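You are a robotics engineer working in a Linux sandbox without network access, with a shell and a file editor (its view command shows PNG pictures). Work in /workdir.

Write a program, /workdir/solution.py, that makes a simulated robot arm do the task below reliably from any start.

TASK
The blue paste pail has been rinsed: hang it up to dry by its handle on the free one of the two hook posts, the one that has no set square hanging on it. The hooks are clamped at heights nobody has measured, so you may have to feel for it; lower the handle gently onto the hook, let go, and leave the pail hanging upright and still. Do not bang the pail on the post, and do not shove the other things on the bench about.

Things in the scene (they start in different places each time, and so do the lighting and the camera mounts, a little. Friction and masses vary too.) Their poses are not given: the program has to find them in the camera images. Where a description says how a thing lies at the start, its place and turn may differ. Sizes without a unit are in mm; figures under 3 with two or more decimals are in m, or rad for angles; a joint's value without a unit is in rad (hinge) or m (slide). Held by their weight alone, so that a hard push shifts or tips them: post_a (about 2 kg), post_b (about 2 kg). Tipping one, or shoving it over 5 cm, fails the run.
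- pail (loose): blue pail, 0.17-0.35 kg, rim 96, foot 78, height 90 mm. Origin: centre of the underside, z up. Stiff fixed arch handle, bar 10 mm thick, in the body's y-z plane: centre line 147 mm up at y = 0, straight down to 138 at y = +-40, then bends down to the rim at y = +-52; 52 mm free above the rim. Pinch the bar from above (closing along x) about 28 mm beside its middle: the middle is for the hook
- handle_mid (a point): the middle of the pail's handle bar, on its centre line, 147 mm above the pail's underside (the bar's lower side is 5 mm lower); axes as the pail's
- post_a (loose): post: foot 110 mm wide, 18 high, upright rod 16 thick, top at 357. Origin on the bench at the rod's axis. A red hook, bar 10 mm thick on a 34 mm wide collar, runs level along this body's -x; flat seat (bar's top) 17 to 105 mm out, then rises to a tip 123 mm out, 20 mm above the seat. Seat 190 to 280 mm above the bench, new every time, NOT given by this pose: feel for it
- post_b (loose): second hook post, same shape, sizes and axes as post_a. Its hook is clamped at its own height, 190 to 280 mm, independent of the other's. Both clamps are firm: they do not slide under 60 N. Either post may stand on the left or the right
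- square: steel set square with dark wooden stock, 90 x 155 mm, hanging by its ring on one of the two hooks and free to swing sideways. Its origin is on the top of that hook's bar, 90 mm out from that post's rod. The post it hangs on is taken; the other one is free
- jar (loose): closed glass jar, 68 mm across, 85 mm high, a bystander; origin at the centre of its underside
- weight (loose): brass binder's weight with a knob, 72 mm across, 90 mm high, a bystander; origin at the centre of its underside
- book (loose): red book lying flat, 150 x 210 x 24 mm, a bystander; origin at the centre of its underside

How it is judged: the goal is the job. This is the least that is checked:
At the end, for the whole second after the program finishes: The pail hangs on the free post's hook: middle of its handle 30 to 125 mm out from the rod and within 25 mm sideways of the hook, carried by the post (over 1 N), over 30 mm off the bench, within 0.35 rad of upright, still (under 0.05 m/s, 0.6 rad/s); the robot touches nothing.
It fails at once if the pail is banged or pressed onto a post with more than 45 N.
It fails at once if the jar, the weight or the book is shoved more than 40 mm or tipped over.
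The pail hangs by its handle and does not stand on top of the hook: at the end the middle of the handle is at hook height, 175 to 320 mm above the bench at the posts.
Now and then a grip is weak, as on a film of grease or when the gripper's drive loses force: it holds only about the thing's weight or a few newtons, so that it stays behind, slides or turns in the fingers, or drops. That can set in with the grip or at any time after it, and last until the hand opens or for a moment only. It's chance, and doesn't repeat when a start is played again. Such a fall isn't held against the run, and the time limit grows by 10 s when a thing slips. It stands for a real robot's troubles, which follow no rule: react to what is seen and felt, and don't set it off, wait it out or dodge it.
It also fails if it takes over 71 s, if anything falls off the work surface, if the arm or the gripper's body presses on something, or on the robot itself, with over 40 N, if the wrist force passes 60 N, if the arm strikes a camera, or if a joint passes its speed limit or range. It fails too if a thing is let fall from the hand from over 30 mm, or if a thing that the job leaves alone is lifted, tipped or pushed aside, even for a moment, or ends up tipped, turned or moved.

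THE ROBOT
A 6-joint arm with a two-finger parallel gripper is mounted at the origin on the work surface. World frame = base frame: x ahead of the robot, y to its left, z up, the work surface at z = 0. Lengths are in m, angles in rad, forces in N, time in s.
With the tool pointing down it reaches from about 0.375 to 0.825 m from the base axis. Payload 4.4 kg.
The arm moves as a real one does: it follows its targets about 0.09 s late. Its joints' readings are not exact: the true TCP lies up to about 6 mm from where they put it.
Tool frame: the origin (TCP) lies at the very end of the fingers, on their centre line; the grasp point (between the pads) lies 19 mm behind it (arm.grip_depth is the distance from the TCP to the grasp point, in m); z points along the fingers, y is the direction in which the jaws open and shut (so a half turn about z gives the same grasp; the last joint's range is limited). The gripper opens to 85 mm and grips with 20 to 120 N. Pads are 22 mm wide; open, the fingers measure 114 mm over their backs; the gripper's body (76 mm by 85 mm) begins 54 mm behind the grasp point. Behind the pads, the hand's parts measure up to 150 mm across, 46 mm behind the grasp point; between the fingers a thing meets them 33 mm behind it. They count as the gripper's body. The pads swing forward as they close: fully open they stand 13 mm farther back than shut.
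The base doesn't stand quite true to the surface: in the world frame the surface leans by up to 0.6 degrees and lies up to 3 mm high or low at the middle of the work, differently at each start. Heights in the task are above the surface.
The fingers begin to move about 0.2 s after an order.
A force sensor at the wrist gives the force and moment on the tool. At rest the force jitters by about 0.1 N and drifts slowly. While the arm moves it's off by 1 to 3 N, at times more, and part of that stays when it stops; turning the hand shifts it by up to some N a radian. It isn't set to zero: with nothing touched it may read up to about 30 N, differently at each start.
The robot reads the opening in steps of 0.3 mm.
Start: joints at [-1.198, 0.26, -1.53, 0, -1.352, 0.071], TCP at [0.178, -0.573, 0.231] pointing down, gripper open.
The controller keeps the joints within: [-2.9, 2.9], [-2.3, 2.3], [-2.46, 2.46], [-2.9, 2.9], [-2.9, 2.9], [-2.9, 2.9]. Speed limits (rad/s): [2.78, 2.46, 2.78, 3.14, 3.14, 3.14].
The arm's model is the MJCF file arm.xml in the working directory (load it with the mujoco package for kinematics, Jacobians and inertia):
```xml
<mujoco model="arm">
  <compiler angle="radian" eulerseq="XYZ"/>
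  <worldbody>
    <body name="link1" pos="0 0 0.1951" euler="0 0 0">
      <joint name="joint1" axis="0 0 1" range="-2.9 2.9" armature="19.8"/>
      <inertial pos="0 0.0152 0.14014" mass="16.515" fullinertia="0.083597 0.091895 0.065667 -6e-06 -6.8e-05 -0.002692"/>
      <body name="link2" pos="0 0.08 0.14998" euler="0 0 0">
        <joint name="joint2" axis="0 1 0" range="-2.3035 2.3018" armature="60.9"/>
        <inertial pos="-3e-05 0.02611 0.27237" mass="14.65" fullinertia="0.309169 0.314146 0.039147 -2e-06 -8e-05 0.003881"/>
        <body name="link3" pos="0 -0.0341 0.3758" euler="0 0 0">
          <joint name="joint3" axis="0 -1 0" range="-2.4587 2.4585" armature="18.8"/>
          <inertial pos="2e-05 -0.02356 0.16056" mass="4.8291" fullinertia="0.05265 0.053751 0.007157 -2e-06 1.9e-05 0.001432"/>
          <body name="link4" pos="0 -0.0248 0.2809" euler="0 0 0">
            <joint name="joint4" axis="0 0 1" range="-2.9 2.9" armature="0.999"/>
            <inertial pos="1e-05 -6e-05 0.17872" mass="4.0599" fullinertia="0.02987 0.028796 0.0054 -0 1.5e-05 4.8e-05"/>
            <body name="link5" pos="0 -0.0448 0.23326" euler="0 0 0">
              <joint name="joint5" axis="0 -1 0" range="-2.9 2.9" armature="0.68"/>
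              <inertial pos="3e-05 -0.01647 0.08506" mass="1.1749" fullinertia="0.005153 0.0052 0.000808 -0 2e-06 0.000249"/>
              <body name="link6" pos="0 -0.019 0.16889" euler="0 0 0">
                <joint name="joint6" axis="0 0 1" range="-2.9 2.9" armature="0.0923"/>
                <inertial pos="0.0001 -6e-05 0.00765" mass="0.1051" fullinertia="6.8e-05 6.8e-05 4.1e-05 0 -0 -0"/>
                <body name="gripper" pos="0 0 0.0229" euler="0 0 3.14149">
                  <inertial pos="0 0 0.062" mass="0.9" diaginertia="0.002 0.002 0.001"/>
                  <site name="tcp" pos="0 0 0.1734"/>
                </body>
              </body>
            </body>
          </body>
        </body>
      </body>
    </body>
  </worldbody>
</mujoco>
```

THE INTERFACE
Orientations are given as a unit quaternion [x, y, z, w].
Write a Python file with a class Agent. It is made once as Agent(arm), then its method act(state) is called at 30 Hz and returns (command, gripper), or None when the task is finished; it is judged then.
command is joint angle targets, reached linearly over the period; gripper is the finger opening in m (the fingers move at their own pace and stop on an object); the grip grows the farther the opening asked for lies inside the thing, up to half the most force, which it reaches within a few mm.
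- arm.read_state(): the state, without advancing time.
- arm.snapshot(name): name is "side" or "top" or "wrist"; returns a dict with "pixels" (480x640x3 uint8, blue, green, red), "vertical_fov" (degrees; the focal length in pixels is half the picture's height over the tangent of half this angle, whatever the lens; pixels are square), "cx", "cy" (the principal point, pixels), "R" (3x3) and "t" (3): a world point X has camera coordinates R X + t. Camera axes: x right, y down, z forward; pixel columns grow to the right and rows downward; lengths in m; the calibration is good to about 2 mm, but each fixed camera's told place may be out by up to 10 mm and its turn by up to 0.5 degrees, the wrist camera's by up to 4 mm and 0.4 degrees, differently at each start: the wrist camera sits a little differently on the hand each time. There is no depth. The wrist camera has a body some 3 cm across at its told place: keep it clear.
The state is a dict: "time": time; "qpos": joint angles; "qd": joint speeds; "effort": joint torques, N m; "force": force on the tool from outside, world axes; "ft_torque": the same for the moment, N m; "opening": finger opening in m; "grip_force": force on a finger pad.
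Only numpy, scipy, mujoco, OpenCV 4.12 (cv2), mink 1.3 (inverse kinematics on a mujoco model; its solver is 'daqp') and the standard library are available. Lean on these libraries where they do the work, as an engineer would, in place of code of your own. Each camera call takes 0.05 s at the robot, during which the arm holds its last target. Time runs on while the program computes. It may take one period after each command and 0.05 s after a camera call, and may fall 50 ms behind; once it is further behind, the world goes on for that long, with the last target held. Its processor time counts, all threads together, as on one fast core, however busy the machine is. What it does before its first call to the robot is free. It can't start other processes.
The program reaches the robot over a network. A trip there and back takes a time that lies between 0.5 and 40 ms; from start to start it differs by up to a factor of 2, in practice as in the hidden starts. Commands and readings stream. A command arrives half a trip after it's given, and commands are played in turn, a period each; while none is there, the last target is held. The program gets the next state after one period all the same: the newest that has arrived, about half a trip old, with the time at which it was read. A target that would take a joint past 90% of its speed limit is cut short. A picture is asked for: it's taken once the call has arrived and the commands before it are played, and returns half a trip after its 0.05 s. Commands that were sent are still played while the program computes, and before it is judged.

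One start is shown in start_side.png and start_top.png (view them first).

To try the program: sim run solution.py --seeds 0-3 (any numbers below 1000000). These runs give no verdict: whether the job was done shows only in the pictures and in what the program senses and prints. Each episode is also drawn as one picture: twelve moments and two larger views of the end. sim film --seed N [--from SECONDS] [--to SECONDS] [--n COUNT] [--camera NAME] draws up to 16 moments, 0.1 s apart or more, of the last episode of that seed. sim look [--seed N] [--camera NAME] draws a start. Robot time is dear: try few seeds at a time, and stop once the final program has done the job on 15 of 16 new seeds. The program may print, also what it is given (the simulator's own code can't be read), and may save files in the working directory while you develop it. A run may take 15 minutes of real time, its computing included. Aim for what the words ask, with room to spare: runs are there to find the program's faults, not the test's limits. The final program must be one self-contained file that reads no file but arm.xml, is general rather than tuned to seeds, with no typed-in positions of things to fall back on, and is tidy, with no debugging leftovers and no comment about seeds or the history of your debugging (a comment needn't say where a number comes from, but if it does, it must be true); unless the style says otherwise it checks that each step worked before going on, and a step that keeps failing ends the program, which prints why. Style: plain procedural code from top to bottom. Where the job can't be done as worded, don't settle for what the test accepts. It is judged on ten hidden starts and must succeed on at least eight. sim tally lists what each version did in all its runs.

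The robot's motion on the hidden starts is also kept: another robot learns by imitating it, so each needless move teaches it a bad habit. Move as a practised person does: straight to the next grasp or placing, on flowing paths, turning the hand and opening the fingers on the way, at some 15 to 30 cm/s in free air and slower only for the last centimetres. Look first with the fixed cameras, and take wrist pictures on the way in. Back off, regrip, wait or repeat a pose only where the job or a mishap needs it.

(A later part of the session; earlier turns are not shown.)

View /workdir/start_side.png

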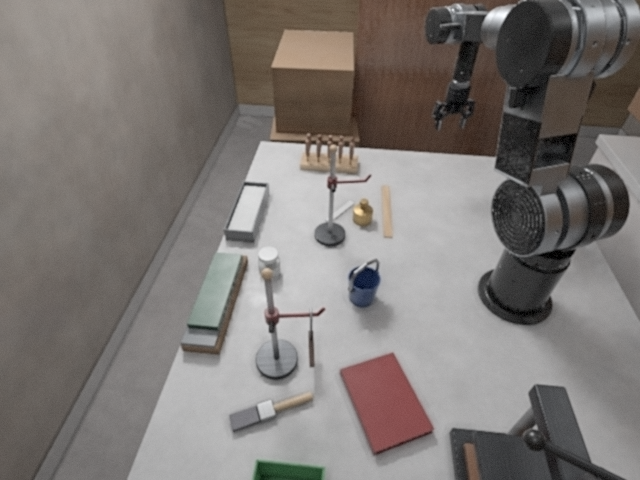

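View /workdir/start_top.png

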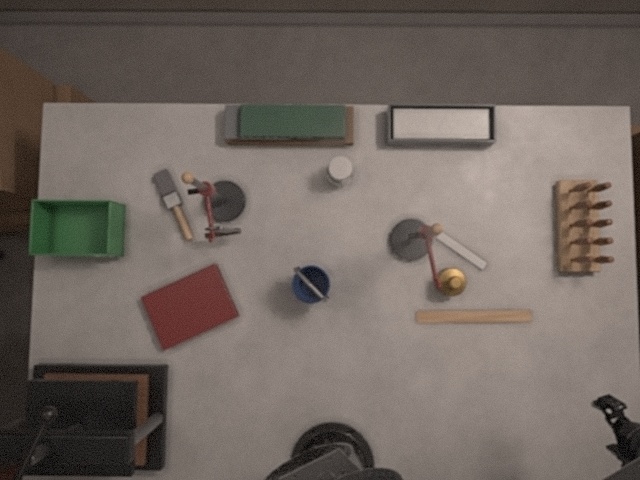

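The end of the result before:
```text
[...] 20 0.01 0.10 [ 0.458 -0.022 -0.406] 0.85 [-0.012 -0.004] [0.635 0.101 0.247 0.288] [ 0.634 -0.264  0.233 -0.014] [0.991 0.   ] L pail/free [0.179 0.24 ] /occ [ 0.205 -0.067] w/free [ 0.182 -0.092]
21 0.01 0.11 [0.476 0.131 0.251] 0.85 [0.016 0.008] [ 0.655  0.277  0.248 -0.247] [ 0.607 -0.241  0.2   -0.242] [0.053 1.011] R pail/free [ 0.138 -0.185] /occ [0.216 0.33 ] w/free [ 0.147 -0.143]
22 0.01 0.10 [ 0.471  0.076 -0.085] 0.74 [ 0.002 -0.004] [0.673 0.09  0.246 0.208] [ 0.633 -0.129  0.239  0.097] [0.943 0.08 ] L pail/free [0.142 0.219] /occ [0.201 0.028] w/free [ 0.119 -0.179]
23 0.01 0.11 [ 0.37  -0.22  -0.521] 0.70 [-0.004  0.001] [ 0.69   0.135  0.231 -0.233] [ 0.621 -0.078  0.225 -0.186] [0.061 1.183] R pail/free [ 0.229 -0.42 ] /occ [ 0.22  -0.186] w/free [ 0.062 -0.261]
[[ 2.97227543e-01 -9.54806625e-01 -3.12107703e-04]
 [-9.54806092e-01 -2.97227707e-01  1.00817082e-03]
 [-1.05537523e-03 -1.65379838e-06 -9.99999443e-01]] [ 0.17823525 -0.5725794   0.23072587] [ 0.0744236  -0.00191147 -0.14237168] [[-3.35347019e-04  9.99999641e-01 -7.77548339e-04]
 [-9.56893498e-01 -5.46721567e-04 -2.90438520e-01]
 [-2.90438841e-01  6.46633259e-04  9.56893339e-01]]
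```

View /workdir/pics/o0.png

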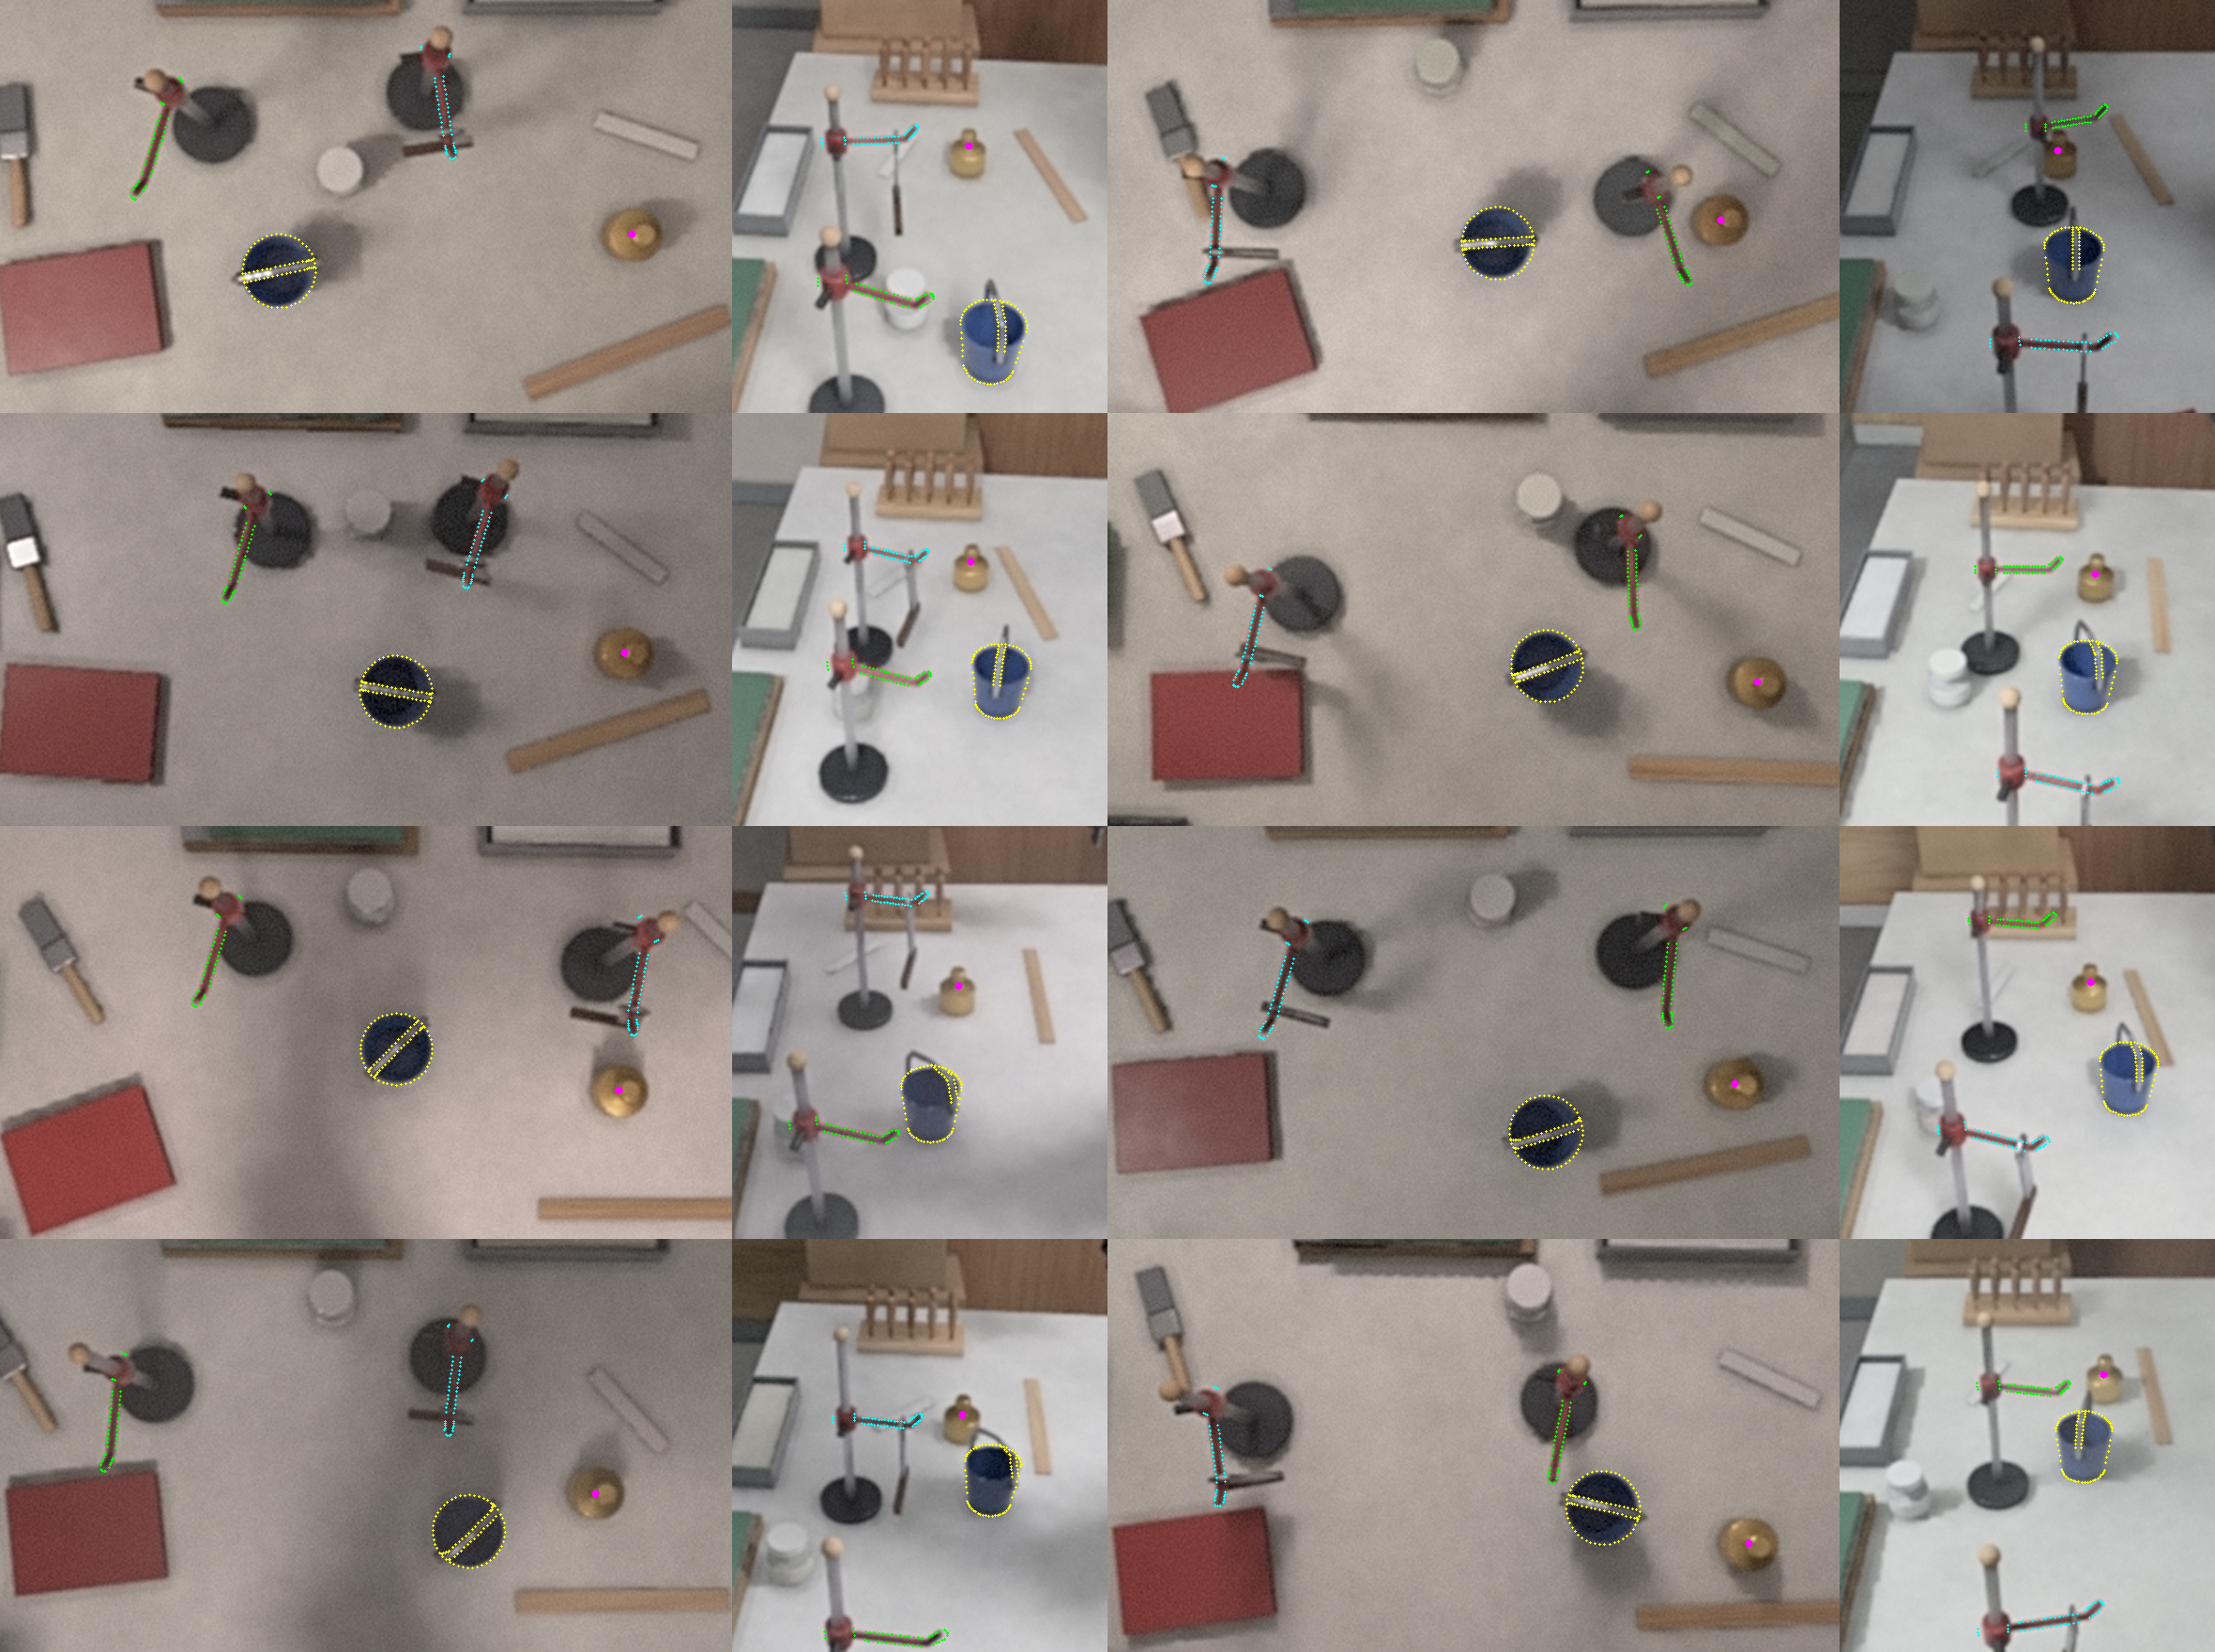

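```bash
cd /workdir; python - <<'E'
s=open('vis.py').read()
a=s.index('def pail_axes');b=s.index('def hook_points')
s=s[:a]+'''def axes_of(pose):
    """A pose is (x, y, z, yaw, tilt about its x, tilt about its y); its z axis points up."""
    return rot_z(pose[3]) @ rot_vec([pose[4], pose[5], 0])


def to_world(pose, local):
    return np.asarray(local) @ axes_of(pose).T + pose[:3]


def pose_from(position, axes, near_yaw=0.0):
    swing = np.cross(UP, axes[:, 2])
    swing = unit(swing) * np.arctan2(np.linalg.norm(swing), axes[2, 2])
    twist = rot_vec(-swing) @ axes
    yaw = near_yaw + wrap(np.arctan2(twist[1, 0], twist[0, 0]) - near_yaw)
    return np.concatenate([position, [yaw], (swing @ rot_z(yaw))[:2]])


def compose(outer, inner):
    return pose_from(to_world(outer, inner[:3]), axes_of(outer) @ axes_of(inner), outer[3] + inner[3])


def invert(pose):
    axes = axes_of(pose)
    return pose_from(-pose[:3] @ axes, axes.T, -pose[3])


def shifted(pose, offset):
    return pose + np.append(offset, np.zeros(3))


'''+s[b:]
s=s.replace('pail_axes','axes_of')
s=s.replace('def rot_z','''def wrap(angle):
    return (angle + np.pi) % (2 * np.pi) - np.pi


def rot_z''')
open('vis.py','w').write(s)
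s=open('head.py').read()
s=s.replace('import mujoco','import mink\nimport mujoco').replace('from scipy.interpolate import CubicSpline\n','from scipy.ndimage import gaussian_filter1d\n')
s=s.replace('import cv2','import itertools\nfrom types import SimpleNamespace\n\nimport cv2')
s=s.replace('''

class Failure''','''
# The hand's frame has its origin at the TCP, z toward the wrist and x toward the camera.
HAND_TO_TOOL = np.diag([1.0, -1.0, -1.0])
HAND_BOXES = np.array([            # centre and half sizes, fingers half open
    [0.000, 0, 0.022, 0.014, 0.038, 0.022],    # fingers
    [0.000, 0, 0.072, 0.020, 0.070, 0.030],    # finger linkage
    [0.000, 0, 0.125, 0.038, 0.043, 0.052],    # body
    [0.065, 0, 0.145, 0.030, 0.020, 0.022],    # camera
    [0.000, 0, 0.290, 0.050, 0.050, 0.115]])   # wrist

# How the job is done (m, m/s, N).
PINCH = np.array([0, -0.028, 0.1407])   # where the pads take the bar, in the pail's frame
PINCH_DEPTH = 0.016                     # from the finger ends to the bar's centre line
OPEN, SHUT = 0.042, 0.0
THREAD_LIFT = 0.031                     # bar over seat: equal room at the hook's tip and the rim
HANG_OUT = 0.082
HOVER = 0.005
MARGIN = 0.025
FREE_SPEED, TURN_SPEED, ACCELERATION = 0.28, 1.5, 0.6


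class Failure''')
open('head.py','w').write(s)
E
cat > mot.py <<'E'

# ---------------------------------------------------------------- planning

def obstacle_balls(scene):
    """Posts, hooks, square and weight as rows of (x, y, z, radius)."""
    balls = []
    for hook in (scene.hook, scene.taken):
        out = np.append(np.linspace(0.02, SEAT_END, 7), [0.114, TIP_OUT])
        rise = np.interp(out, [SEAT_END, TIP_OUT], [0, TIP_RISE]) - BAR_R
        balls += [[*point, BAR_R] for point in hook_points(hook, out, 0, rise)]
        balls += [[*hook[:2], z, 0.012] for z in np.linspace(0.03, POST_TOP - 0.01, 11)]
        balls += [[*hook[:3], 0.022]]
    beside, below = np.meshgrid([-0.05, -0.025, 0, 0.025, 0.05], [0.09, 0.125, 0.16])
    beside, below = np.append(beside, [0, 0, -0.02, 0.02]), np.append(below, [0.005, 0.03, 0.055, 0.055])
    balls += [[*point, 0.012] for point in hook_points(scene.taken, SQUARE_OUT, beside, -below)]
    if scene.weight is not None:
        balls += [[*scene.weight[:2], 0.035, WEIGHT_R + 0.006],
                  [*scene.weight[:2], WEIGHT_TOP - 0.016, 0.016]]
    return np.array(balls)


def all_axes(poses):
    tilt = Rotation.from_rotvec(np.column_stack([poses[:, 4:], np.zeros(len(poses))]))
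    return (Rotation.from_euler("z", poses[:, 3:4]) * tilt).as_matrix()


def clearance(hands, balls, held=None):
    """Room between the obstacles and the hand, with the pail if one is held, at each pose."""
    local = ((balls[None, :, :3] - hands[:, None, :3]) @ all_axes(hands)).astype(np.float32)
    gap = np.full(local.shape[:2], np.inf, np.float32)
    for box in HAND_BOXES.astype(np.float32):
        beyond = np.maximum(np.abs(local - box[:3]) - box[3:], 0)
        gap = np.minimum(gap, np.sqrt(np.einsum("pbk,pbk->pb", beyond, beyond)))
    if held is not None:
        x, y, z = np.moveaxis((local - held[:3]) @ axes_of(held), 2, 0)
        radius = np.interp(z, [0, RIM_Z], [FOOT_R, RIM_R])
        body = np.hypot(np.maximum(np.hypot(x, y) - radius, 0), z - np.clip(z, 0, RIM_Z))
        arch = np.sqrt(x ** 2 + np.maximum(np.abs(y) - 0.052, 0) ** 2
                       + (z - np.clip(z, RIM_Z - 0.01, HANDLE_Z)) ** 2) - BAR_R
        gap = np.minimum(gap, np.minimum(body, arch))
    return (gap - balls[:, 3]).min(axis=1)


def crowding(room):
    """The cost, in metres of path, of passing closer to something than the margin."""
    short = np.maximum(1 - room / MARGIN, 0) ** 2
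    return short.max() + short.mean()


def rounded(corners, cuts, count):
    """Evenly spaced points along a polygon whose corners are cut by curves."""
    points = [corners[:1]]
    t = np.linspace(0, 1, 16)[:, None]
    lengths = np.linalg.norm(np.diff(corners, axis=0), axis=1)
    limits = lengths * np.array([0.9] + [0.5] * (len(lengths) - 2) + [0.9])[:len(lengths)]
    for k, cut in enumerate(cuts, 1):
        before = corners[k] + unit(corners[k - 1] - corners[k]) * min(cut[0], limits[k - 1])
        after = corners[k] + unit(corners[k + 1] - corners[k]) * min(cut[1], limits[k])
        points.append((1 - t) ** 2 * before + 2 * t * (1 - t) * corners[k] + t ** 2 * after)
    points = np.vstack(points + [corners[-1:]])
    run = path_run(points)
    return np.column_stack([np.interp(np.linspace(0, run[-1], count), run, c) for c in points.T])


def path_run(path):
    return np.append(0, np.cumsum(np.linalg.norm(np.diff(path[:, :3], axis=0), axis=1)))


def hand_path(start, goal, corners, cuts, count, steady=(0.0, 0.0)):
    """Hand poses through rounded corners. The hand turns on the way, but not within the
    `steady` distances of the start and the goal."""
    points = rounded(np.array([start[:3], *corners, goal[:3]]), cuts, count)
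    run = path_run(points)
    first = min(steady[0], 0.2 * run[-1])
    last = max(run[-1] - steady[1], first + 0.3 * run[-1])
    share = np.clip((run - first) / (last - first + 1e-9), 0, 1)[:, None]
    return np.hstack([points, start[3:] + share ** 2 * (3 - 2 * share) * (goal[3:] - start[3:])])


def best_path(start, goal, options, cuts, steady, balls, held=None, unchecked=0.0):
    """The shortest roomy path among the options, each a list of corners. The last
    `unchecked` metres are meant to pass close to something."""
    best = (np.inf, None)
    paths = [hand_path(start, goal, corners, cuts, 36, steady) for corners in options]
    for length, k in sorted((path_run(path)[-1], k) for k, path in enumerate(paths)):
        if length >= best[0]:
            break
        path = paths[k][path_run(paths[k]) <= length - unchecked]
        inside_reach = max(0.36 - np.hypot(path[:, 0], path[:, 1]).min(), 0)
        best = min(best, (length + crowding(clearance(path, balls, held)) + 5 * inside_reach, k))
    return hand_path(start, goal, options[best[1]], cuts, 240, steady)


def solve_joints(robot, hand, joints, rounds):
    """Joint angles for a hand pose, starting from `joints`, and the error that is left."""
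    robot.model.update(joints)
    rotation = mink.SO3.from_matrix(axes_of(hand) @ HAND_TO_TOOL)
    robot.task.set_target(mink.SE3.from_rotation_and_translation(rotation, hand[:3]))
    for _ in range(rounds):
        step = mink.solve_ik(robot.model, [robot.task], 1.0, "daqp", 1e-6, limits=robot.limits)
        robot.model.integrate_inplace(step, 1.0)
    return robot.model.q.copy(), np.linalg.norm(robot.task.compute_error(robot.model))


def unwound(hand):
    """The same hand pose with its yaw counted as the last joint has to turn for it."""
    bearing = np.arctan2(hand[1], hand[0])
    return np.concatenate([hand[:3], [bearing + wrap(hand[3] - bearing)], hand[4:]])


def reachable(robot, hand):
    bearing = np.arctan2(hand[1], hand[0])
    seed = np.array([bearing, 0.3, -1.7, 0, -1.15, np.clip(bearing - hand[3], -2.7, 2.7)])
    joints, error = solve_joints(robot, hand, seed, 7)
    return error < 0.002 and np.all(np.abs(joints) < robot.range - 0.08)


def pinch(lean_along, lean_across):
    """The hand's pose in the pail's frame, leaning along the bar and across it."""
    axes = rot_vec([0, lean_across, 0]) @ rot_vec([lean_along, 0, 0]) @ rot_z(np.pi / 2)
    return pose_from(PINCH - PINCH_DEPTH * axes[:, 2], axes)


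def hanging(hook, flip, out, lift):
    """The pail upright with its handle's middle `out` from the rod and `lift` over the seat."""
    origin = hook_points(hook, out, 0.0, lift + BAR_R - HANDLE_Z)
    return np.concatenate([origin, [hook[3] + flip, 0, 0]])


def choose_grip(robot, scene, pail):
    """The side to pinch on and the lean of the hand that need the least turning and leave
    room both at the pail and at the hook. Returns the pail's pose as named for that side,
    the hand's pose in the pail's frame, and which way round the pail goes on the hook."""
    balls, ranked = obstacle_balls(scene), []
    for side, along, across in itertools.product((0, np.pi), (0, 0.22), (0, -0.2, 0.2, -0.4, 0.4)):
        named, grip = pail + [0, 0, 0, side, 0, 0], pinch(along, across)
        take = unwound(compose(named, grip))
        way_in = np.array([shifted(take, axes_of(take)[:, 2] * d) for d in (0, 0.02, 0.04)])
        cost = crowding(clearance(way_in, balls)) + 0.3 * np.hypot(along, across)
        for flip in (0, np.pi):
            hands = np.array([unwound(compose(hanging(scene.hook, flip, out, THREAD_LIFT), grip))
                              for out in (0.2, HANG_OUT)])
            turning = abs(take[3] - robot.hand[3]) + 2 * abs(hands[0, 3] - take[3])
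            total = cost + 0.02 * turning + crowding(2.5 * clearance(hands, balls))
            ranked.append((total, named, grip, flip, [take, *hands]))
    for _, named, grip, flip, hands in sorted(ranked, key=lambda entry: entry[0]):
        if all(reachable(robot, hand) for hand in hands):
            return named, grip, flip
    raise Failure("no grip on the handle is within reach")


def toward_base(point):
    return -unit(np.asarray(point) * [1, 1, 0])


def plan_reach(robot, scene, take):
    """A path that ends by coming down on the handle along the fingers."""
    start, options = robot.hand, []
    above = take[:3] + 0.09 * axes_of(take)[:, 2]
    for back, bow, hop in itertools.product((0, 0.03, 0.06), (0, -0.05, 0.05, 0.1), (0, 0.08)):
        entry = above + back * toward_base(above)
        middle = (start[:3] + entry) / 2
        options.append([middle + bow * toward_base(middle) + hop * UP, entry,
                        take[:3] + 0.035 * axes_of(take)[:, 2]])
    return best_path(start, take, options, [(1, 1), (0.12, 1), (1, 0.01)], (0.0, 0.09),
                     obstacle_balls(scene))


def plan_carry(robot, scene, grip, flip):
    """A path up from the bench, round to the front of the hook, over its tip and to its seat."""
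    def hand_at(out, lift):
        return unwound(compose(hanging(scene.hook, flip, out, lift), grip))

    start, goal, options = robot.hand, hand_at(HANG_OUT, HOVER), []
    inside = hand_at(0.105, THREAD_LIFT)[:3]
    for back, bow, out in itertools.product((0, 0.03, 0.06), (0, 0.04, 0.08, 0.13), (0.2, 0.22, 0.25)):
        front = hand_at(out, THREAD_LIFT)[:3]
        lifted = start[:3] + back * toward_base(start[:3]) + UP * max(0.105, 0.7 * (front[2] - start[2]))
        middle = (lifted + front) / 2
        options.append([lifted, middle + bow * toward_base(middle), front, inside])
    return best_path(start, goal, options, [(0.06, 0.08), (1, 1), (0.08, 0.03), (0.012, 1)],
                     (0.02, 0.125), obstacle_balls(scene), invert(grip), unchecked=0.115)


# ---------------------------------------------------------------- moving

def tick(robot, hand=None):
    """Send one command and take in the next state."""
    if hand is not None:
        robot.hand = hand
        robot.joints, _ = solve_joints(robot, hand, robot.joints, 2)
    robot.state = yield robot.joints, robot.fingers


def timed(path, slow_zones):
    """The path sampled at the control rate, with the distance left at each sample.
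    `slow_zones` pairs distances from the end with the speeds allowed there."""
    run = path_run(path)
    step = run[1:] - run[:-1] + 1e-9
    turn = np.linalg.norm(np.gradient(path[:, 3:], axis=0), axis=1) / step.mean()
    bend = np.linalg.norm(np.gradient(unit(np.gradient(path[:, :3], axis=0)), axis=0), axis=1) / step.mean()
    speed = np.minimum.reduce([np.interp(run[-1] - run, *zip(*slow_zones)),
                               TURN_SPEED / (turn + 1e-6), np.sqrt(2 * ACCELERATION / (bend + 1e-6))])
    speed[[0, -1]] = 0
    for k in range(1, len(run)):
        speed[k] = min(speed[k], np.sqrt(speed[k - 1] ** 2 + 2 * ACCELERATION * step[k - 1]))
    for k in range(len(run) - 2, -1, -1):
        speed[k] = min(speed[k], np.sqrt(speed[k + 1] ** 2 + 2 * ACCELERATION * step[k]))
    clock = np.append(0, np.cumsum(2 * step / (speed[1:] + speed[:-1])))
    done = np.interp(np.arange(-DT, clock[-1] + 3 * DT, DT), clock, run)
    done = np.append(gaussian_filter1d(done, 1.5, mode="nearest")[:-1], run[-1])
    return np.column_stack([np.interp(done, run, c) for c in path.T]), run[-1] - done


def follow(robot, path, slow_zones, looks=(), look=None, trouble=lambda left: None):
    """Move along a path. At each distance from the end in `looks`, `look()` gives a better
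    end pose, and the path is eased over to it. Stops early with what `trouble` reports."""
    hands, lefts = timed(path, slow_zones)
    end, looks = path[-1], list(looks)
    wanted, easing, fix = np.zeros((3, 6))
    for k in itertools.count():
        hand, left = hands[min(k, len(hands) - 1)], lefts[min(k, len(hands) - 1)]
        if k >= len(hands) and np.abs(wanted - fix).max() < 3e-4:
            return None
        if looks and left <= looks[0]:
            looks.pop(0)
            wanted = look() - end
            wanted[3] = wrap(wanted[3])
        easing += 0.35 * (wanted - easing)
        fix += 0.35 * (easing - fix)
        swung = (rot_z(fix[3]) - np.eye(3)) @ (hand[:3] - end[:3])
        yield from tick(robot, shifted(hand + fix, swung))
        report = trouble(left)
        if report:
            return report


def move_fingers(robot, opening):
    """Order an opening and wait until the fingers have come to rest."""
    robot.fingers, readings = opening, []
    while len(readings) < 45:
        yield from tick(robot)
        readings.append(robot.state["opening"])
        if len(readings) > 9 and np.ptp(readings[-3:]) < 4e-4:
            return


def measured_hand(robot):
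    robot.model.update(robot.state["qpos"])
    tool = robot.model.get_transform_frame_to_world("tcp", "site")
    return pose_from(tool.translation(), tool.rotation().as_matrix() @ HAND_TO_TOOL, robot.hand[3])


def wrist_view(robot):
    """A wrist picture and the hand's pose when it was taken."""
    view = make_view(robot.arm.snapshot("wrist"))
    axes = view["R"].T @ robot.camera_axes
    view["hand"] = pose_from(view["eye"] - axes @ robot.camera_place, axes, robot.hand[3])
    return view


# ---------------------------------------------------------------- the job

def survey(robot):
    """Find everything with the fixed cameras, and note where the wrist camera sits."""
    top, side = (make_view(robot.arm.snapshot(name)) for name in ("top", "side"))
    wrist = robot.arm.snapshot("wrist")
    robot.camera_axes = wrist["R"] @ axes_of(robot.hand)
    robot.camera_place = (-wrist["R"].T @ wrist["t"] - robot.hand[:3]) @ axes_of(robot.hand)
    pail, match = find_pail(top)
    align_side_view(side, pail)
    hooks = find_hooks(top, side)
    evidence = [square_evidence([top, side], hook) for hook in hooks]
    if max(evidence) < 2 * min(evidence) + 0.1:
        raise Failure("cannot tell which hook holds the square")
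    return SimpleNamespace(pail=pail, hook=hooks[np.argmin(evidence)],
                           taken=hooks[np.argmax(evidence)], weight=find_weight(top))


def job(robot):
    robot.joints = robot.state["qpos"].copy()
    robot.hand = measured_hand(robot)
    scene = survey(robot)
    pail, grip, flip = choose_grip(robot, scene, scene.pail)
    print("plan", pail, grip, flip, scene.hook)
    views, seen = [], [pail]

    def look_pail():
        views.append(wrist_view(robot))
        fit, match = fit_outline(views, "blue", pail_outline, seen[-1], [0.015, 0.015, 0.004, 0.2, 0, 0],
                                 (30, 16, 8, 4) if len(views) == 1 else (10, 5, 3))
        seen.append(fit)
        print("pail", robot.state["time"], fit, match)
        return compose(fit, grip)

    robot.fingers = OPEN
    yield from follow(robot, plan_reach(robot, scene, unwound(compose(pail, grip))),
                      [(0.02, 0.08), (0.06, 0.14), (0.2, FREE_SPEED)], (0.14, 0.05), look_pail)
    scene.hook = scene.hook + np.append(seen[-1][:3] - pail[:3], 0)
    scene.taken = scene.taken + np.append(seen[-1][:3] - pail[:3], 0)
    yield from move_fingers(robot, SHUT)
    print("grip", robot.state["time"], robot.state["opening"], robot.state["grip_force"])
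    wrist_view(robot)
    views = []

    def look_hook():
        views.append(wrist_view(robot))
        scene.hook, match = fit_outline(views, "red", hook_outline, scene.hook, [0.01, 0.01, 0.006, 0.1],
                                        (40, 20, 10, 5) if len(views) == 1 else (16, 8, 4))
        expected = compose(views[-1]["hand"], invert(grip))
        fit, m = fit_outline(views[-1:], "blue", pail_outline, expected, [0.01, 0.01, 0.01, 0, 0, 0], (12, 6, 3))
        print("hook", robot.state["time"], scene.hook, match, "held", (fit - expected)[:3] @ axes_of(expected), m)
        return compose(hanging(scene.hook, flip, HANG_OUT, HOVER), grip)

    yield from follow(robot, plan_carry(robot, scene, grip, flip),
                      [(0.01, 0.04), (0.04, 0.08), (0.12, 0.11), (0.22, FREE_SPEED)], (0.15, 0.115, 0.085), look_hook)
    start = robot.hand
    base = robot.state["force"][2]
    for k in range(60):
        yield from tick(robot, shifted(robot.hand, -0.012 * DT * UP))
        if robot.state["force"][2] - base > 2.5:
            break
    print("touch", robot.state["time"], measured_hand(robot)[2] - start[2])
    yield from tick(robot, shifted(robot.hand, (measured_hand(robot)[2] - robot.hand[2]) * UP))
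    wrist_view(robot)
    yield from move_fingers(robot, OPEN)
    start = robot.hand
    yield from follow(robot, hand_path(start, shifted(start, 0.06 * axes_of(start)[:, 2]), [], [], 60), [(0, 0.15)])
    for _ in range(5):
        wrist_view(robot)
        yield from tick(robot)


class Agent:
    def __init__(self, arm):
        model = mujoco.MjModel.from_xml_path("arm.xml")
        self.robot = SimpleNamespace(
            arm=arm, model=mink.Configuration(model), limits=[mink.ConfigurationLimit(model)],
            task=mink.FrameTask("tcp", "site", position_cost=1.0, orientation_cost=0.3, lm_damping=0.1),
            range=model.jnt_range[:, 1], hand=np.zeros(6), fingers=0.085, joints=None, state=None)
        self.steps = None

    def act(self, state):
        try:
            if self.steps is None:
                self.robot.state = state
                self.steps = job(self.robot)
                return next(self.steps)
            return self.steps.send(state)
        except StopIteration:
            return None
        except Failure as failure:
            print("Stopped:", failure)
            return None
E
cat > dbg.py <<'E'

import pickle, time, os
np.set_printoptions(precision=4, suppress=True, linewidth=200)
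_A = Agent
class _Arm:
    def __init__(s, arm, log): s.a, s.log = arm, log
    def snapshot(s, n):
        r = s.a.snapshot(n); s.log['shots'].append((n, len(s.log['st']), r)); return r
    def __getattr__(s, k): return getattr(s.a, k)
class Agent(_A):
    def __init__(s, arm):
        s.log = {'shots': [], 'st': [], 'cmd': [], 'cpu': []}
        super().__init__(_Arm(arm, s.log))
    def act(s, st):
        s.log['st'].append(st); t = time.process_time()
        r = super().act(st)
        s.log['cpu'].append(time.process_time() - t); s.log['cmd'].append((s.robot.hand.copy(), s.robot.fingers))
        if r is None:
            name = 'logs/%d.pkl' % (time.time_ns() % 10**12)
            pickle.dump(s.log, open(name, 'wb')); print('LOG', name, 'end', st['time'])
        return r
E
mkdir -p logs; cat > go.sh <<'E'
cat head.py vis.py mot.py > solution.py; cat solution.py dbg.py $2 > dev.py
sim run dev.py --seeds $1 > out.txt; cat out.txt
python - <<'P'
import re,os
for l in open('out.txt'):
    m=re.match(r'seed (\d+)',l)
    if m: s=m[1]
    m=re.search(r'LOG (\S+)',l)
    if m: os.rename(m[1],f'logs/s{s}.pkl')
P
E
cat > t2.py <<'E'
from u import *
import time,sys
exec(open('head.py').read()+open('vis.py').read()+open('mot.py').read())
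np.set_printoptions(precision=3,suppress=True,linewidth=200)
ims=[]
for i in range(24):
    d=load(i); r=Agent(SimpleNamespace(snapshot=lambda n:d[n])).robot; r.state=d['state']; r.joints=r.state['qpos'].copy(); r.hand=measured_hand(r)
    sc=survey(r); t0=time.process_time(); pail,grip,flip=choose_grip(r,sc,sc.pail); t1=time.process_time()
    take=unwound(compose(pail,grip)); p1=plan_reach(r,sc,take); t2=time.process_time(); r.hand=take
    p2=plan_carry(r,sc,grip,flip); t3=time.process_time(); B=obstacle_balls(sc)
    h1,_=timed(p1,[(0.02, 0.08), (0.06, 0.14), (0.2, FREE_SPEED)]);h2,l2=timed(p2,[(0.01, 0.04), (0.04, 0.08), (0.12, 0.11), (0.22, FREE_SPEED)])
    q=r.joints;Q=[];E=0
    for h in np.vstack([h1,h2]): q,e=solve_joints(r,h,q,2);Q.append(q);E=max(E,e)
    Q=np.array(Q)
    print(i,np.array([t1-t0,t2-t1,t3-t2]),grip[3:],'yaw %.2f %.2f'%(take[3],p2[-1,3]),'clear %.3f %.3f %.3f'%(clearance(p1,B).min(),clearance(h2[l2>.115],B,invert(grip)).min(),clearance(p2[-1:],B)[0]),'T %.1f %.1f'%(len(h1)*DT,len(h2)*DT),'err %.4f'%E,np.abs(Q).max(0)[[2,5]],np.abs(np.diff(Q,axis=0)).max()*30)
    im=np.full((330,400,3),255,np.uint8);f=lambda p:(int(170-p[1]*380),int(330-p[0]*380))
    for b in B: cv2.circle(im,f(b),int(b[3]*380),(0,0,200),1)
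    for h in h1: cv2.circle(im,f(h),1,(0,150,0),-1)
    for h in h2: cv2.circle(im,f(h),1,(200,0,0),-1)
    for h in h2: cv2.circle(im,(int(170-h[1]*380),int(370-h[2]*380)),1,(200,150,0),-1)
    cv2.circle(im,f(pail),18,(255,0,0),1);cv2.putText(im,str(i),(5,20),0,.6,(0,0,0));ims.append(im)
cv2.imwrite('pics/a.png',grid(ims,5))
E
python t2.py
```

View /workdir/pics/a.png

```text
0 [0.021 0.005 0.011] [1.571 0.2   0.   ] yaw -1.37 -1.86 clear 0.095 0.021 0.005 T 4.0 3.3 err 0.0000 [2.284 2.586] 1.2473369522558198
1 [0.02  0.005 0.017] [1.571 0.2   0.   ] yaw -1.53 -1.29 clear 0.063 0.027 0.005 T 3.7 3.5 err 0.0000 [2.194 1.667] 1.2087788398821475
2 [0.02  0.005 0.011] [1.571 0.2   0.   ] yaw -1.73 -1.83 clear 0.103 0.020 0.005 T 3.6 3.4 err 0.0000 [2.194 2.396] 1.0694519430723615
3 [0.02  0.005 0.011] [1.571 0.2   0.   ] yaw -1.20 -1.52 clear 0.052 0.028 0.005 T 3.4 3.0 err 0.0000 [2.162 1.29 ] 0.6977695402512785
4 [0.02  0.005 0.013] [1.571 0.2   0.   ] yaw -0.77 -1.84 clear 0.121 0.025 0.005 T 3.6 3.6 err 0.0000 [2.06  2.527] 2.3413595407599663
5 [0.02  0.005 0.011] [1.571 0.2   0.   ] yaw -1.29 -1.70 clear 0.127 0.025 0.005 T 3.3 3.2 err 0.0000 [2.313 1.429] 0.7279686458340495
6 [0.02  0.005 0.011] [1.571 0.2   0.   ] yaw -0.80 -1.64 clear 0.086 0.020 0.005 T 3.1 4.2 err 0.0000 [2.139 2.477] 1.6598229690836708
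7 [0.02  0.005 0.011] [ 1.571 -0.4   -0.   ] yaw 1.38 1.40 clear 0.035 0.027 0.003 T 3.5 2.9 err 0.0000 [2.295 1.823] 1.522111610026733
8 [0.02  0.005 0.011] [1.571 0.2   0.   ] yaw -1.44 -1.39 clear 0.164 0.021 0.005 T 2.9 4.5 err 0.0000 [2.297 2.344] 0.9417611010104521
9 [0.02  0.005 0.011] [1.571 0.2   0.   ] yaw -1.00 -1.40 clear 0.050 0.028 0.005 T 3.4 3.0 err 0.0000 [2.178 1.16 ] 0.8465955453166585
10 [0.023 0.006 0.011] [ 1.571 -0.2   -0.   ] yaw 2.05 1.36 clear 0.033 0.026 0.005 T 4.1 3.0 err 0.0000 [2.183 1.975] 1.936777791448001
11 [0.021 0.005 0.011] [ 1.571 -0.2   -0.   ] yaw 0.96 1.29 clear 0.046 0.028 0.005 T 3.4 4.0 err 0.0000 [2.359 0.972] 0.860340789465559
12 [0.02  0.006 0.011] [1.571 0.2   0.   ] yaw -1.78 -1.78 clear 0.048 0.023 0.005 T 2.9 3.0 err 0.0000 [2.33  1.742] 1.0776384189936983
13 [0.02  0.005 0.011] [1.571 0.2   0.   ] yaw -1.17 -1.71 clear 0.044 0.023 0.005 T 3.0 2.9 err 0.0000 [2.003 1.399] 1.7460608752210116
14 [0.02  0.005 0.016] [ 1.571 -0.2   -0.   ] yaw 1.50 1.80 clear 0.031 0.019 0.005 T 3.8 3.3 err 0.0000 [2.176 2.225] 1.2739926940604995
15 [0.021 0.005 0.011] [ 1.571 -0.2   -0.   ] yaw 0.87 1.29 clear 0.095 0.028 0.005 T 3.9 3.6 err 0.0000 [2.302 0.59 ] 0.8583398327361786
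16 [0.02  0.005 0.011] [1.571 0.2   0.   ] yaw -0.78 -1.69 clear 0.047 0.024 0.005 T 3.1 2.9 err 0.0000 [1.901 1.47 ] 1.890885537796796
17 [0.02  0.005 0.011] [1.571 0.2   0.   ] yaw -0.99 -1.63 clear 0.069 0.022 0.005 T 3.4 3.3 err 0.0000 [2.142 2.006] 1.9472391694782276
18 [0.02  0.011 0.024] [1.571 0.2   0.   ] yaw -0.65 -1.82 clear 0.036 0.001 0.005 T 4.1 4.1 err 0.0000 [2.255 1.455] 0.7753800774911673
19 [0.02  0.005 0.011] [1.571 0.2   0.   ] yaw -1.15 -1.84 clear 0.065 0.025 0.005 T 3.7 3.1 err 0.0000 [2.139 1.803] 1.3448244930556807
20 [0.02  0.005 0.011] [1.571 0.2   0.   ] yaw -1.98 -1.59 clear 0.033 0.027 0.005 T 3.6 3.4 err 0.0000 [2.225 2.234] 1.4723901193117528
21 [0.02  0.005 0.012] [1.571 0.2   0.   ] yaw -1.32 -1.82 clear 0.090 0.025 0.005 T 4.1 3.4 err 0.0000 [2.249 2.689] 1.419916734307356
22 [0.02  0.005 0.011] [1.571 0.2   0.   ] yaw -1.66 -1.47 clear 0.032 0.027 0.005 T 3.9 3.4 err 0.0000 [2.294 2.084] 1.1296361697605528
23 [0.02  0.005 0.011] [1.571 0.2   0.   ] yaw -2.09 -1.80 clear 0.120 0.020 0.005 T 2.9 4.1 err 0.0000 [2.306 2.385] 1.462499640249233
```

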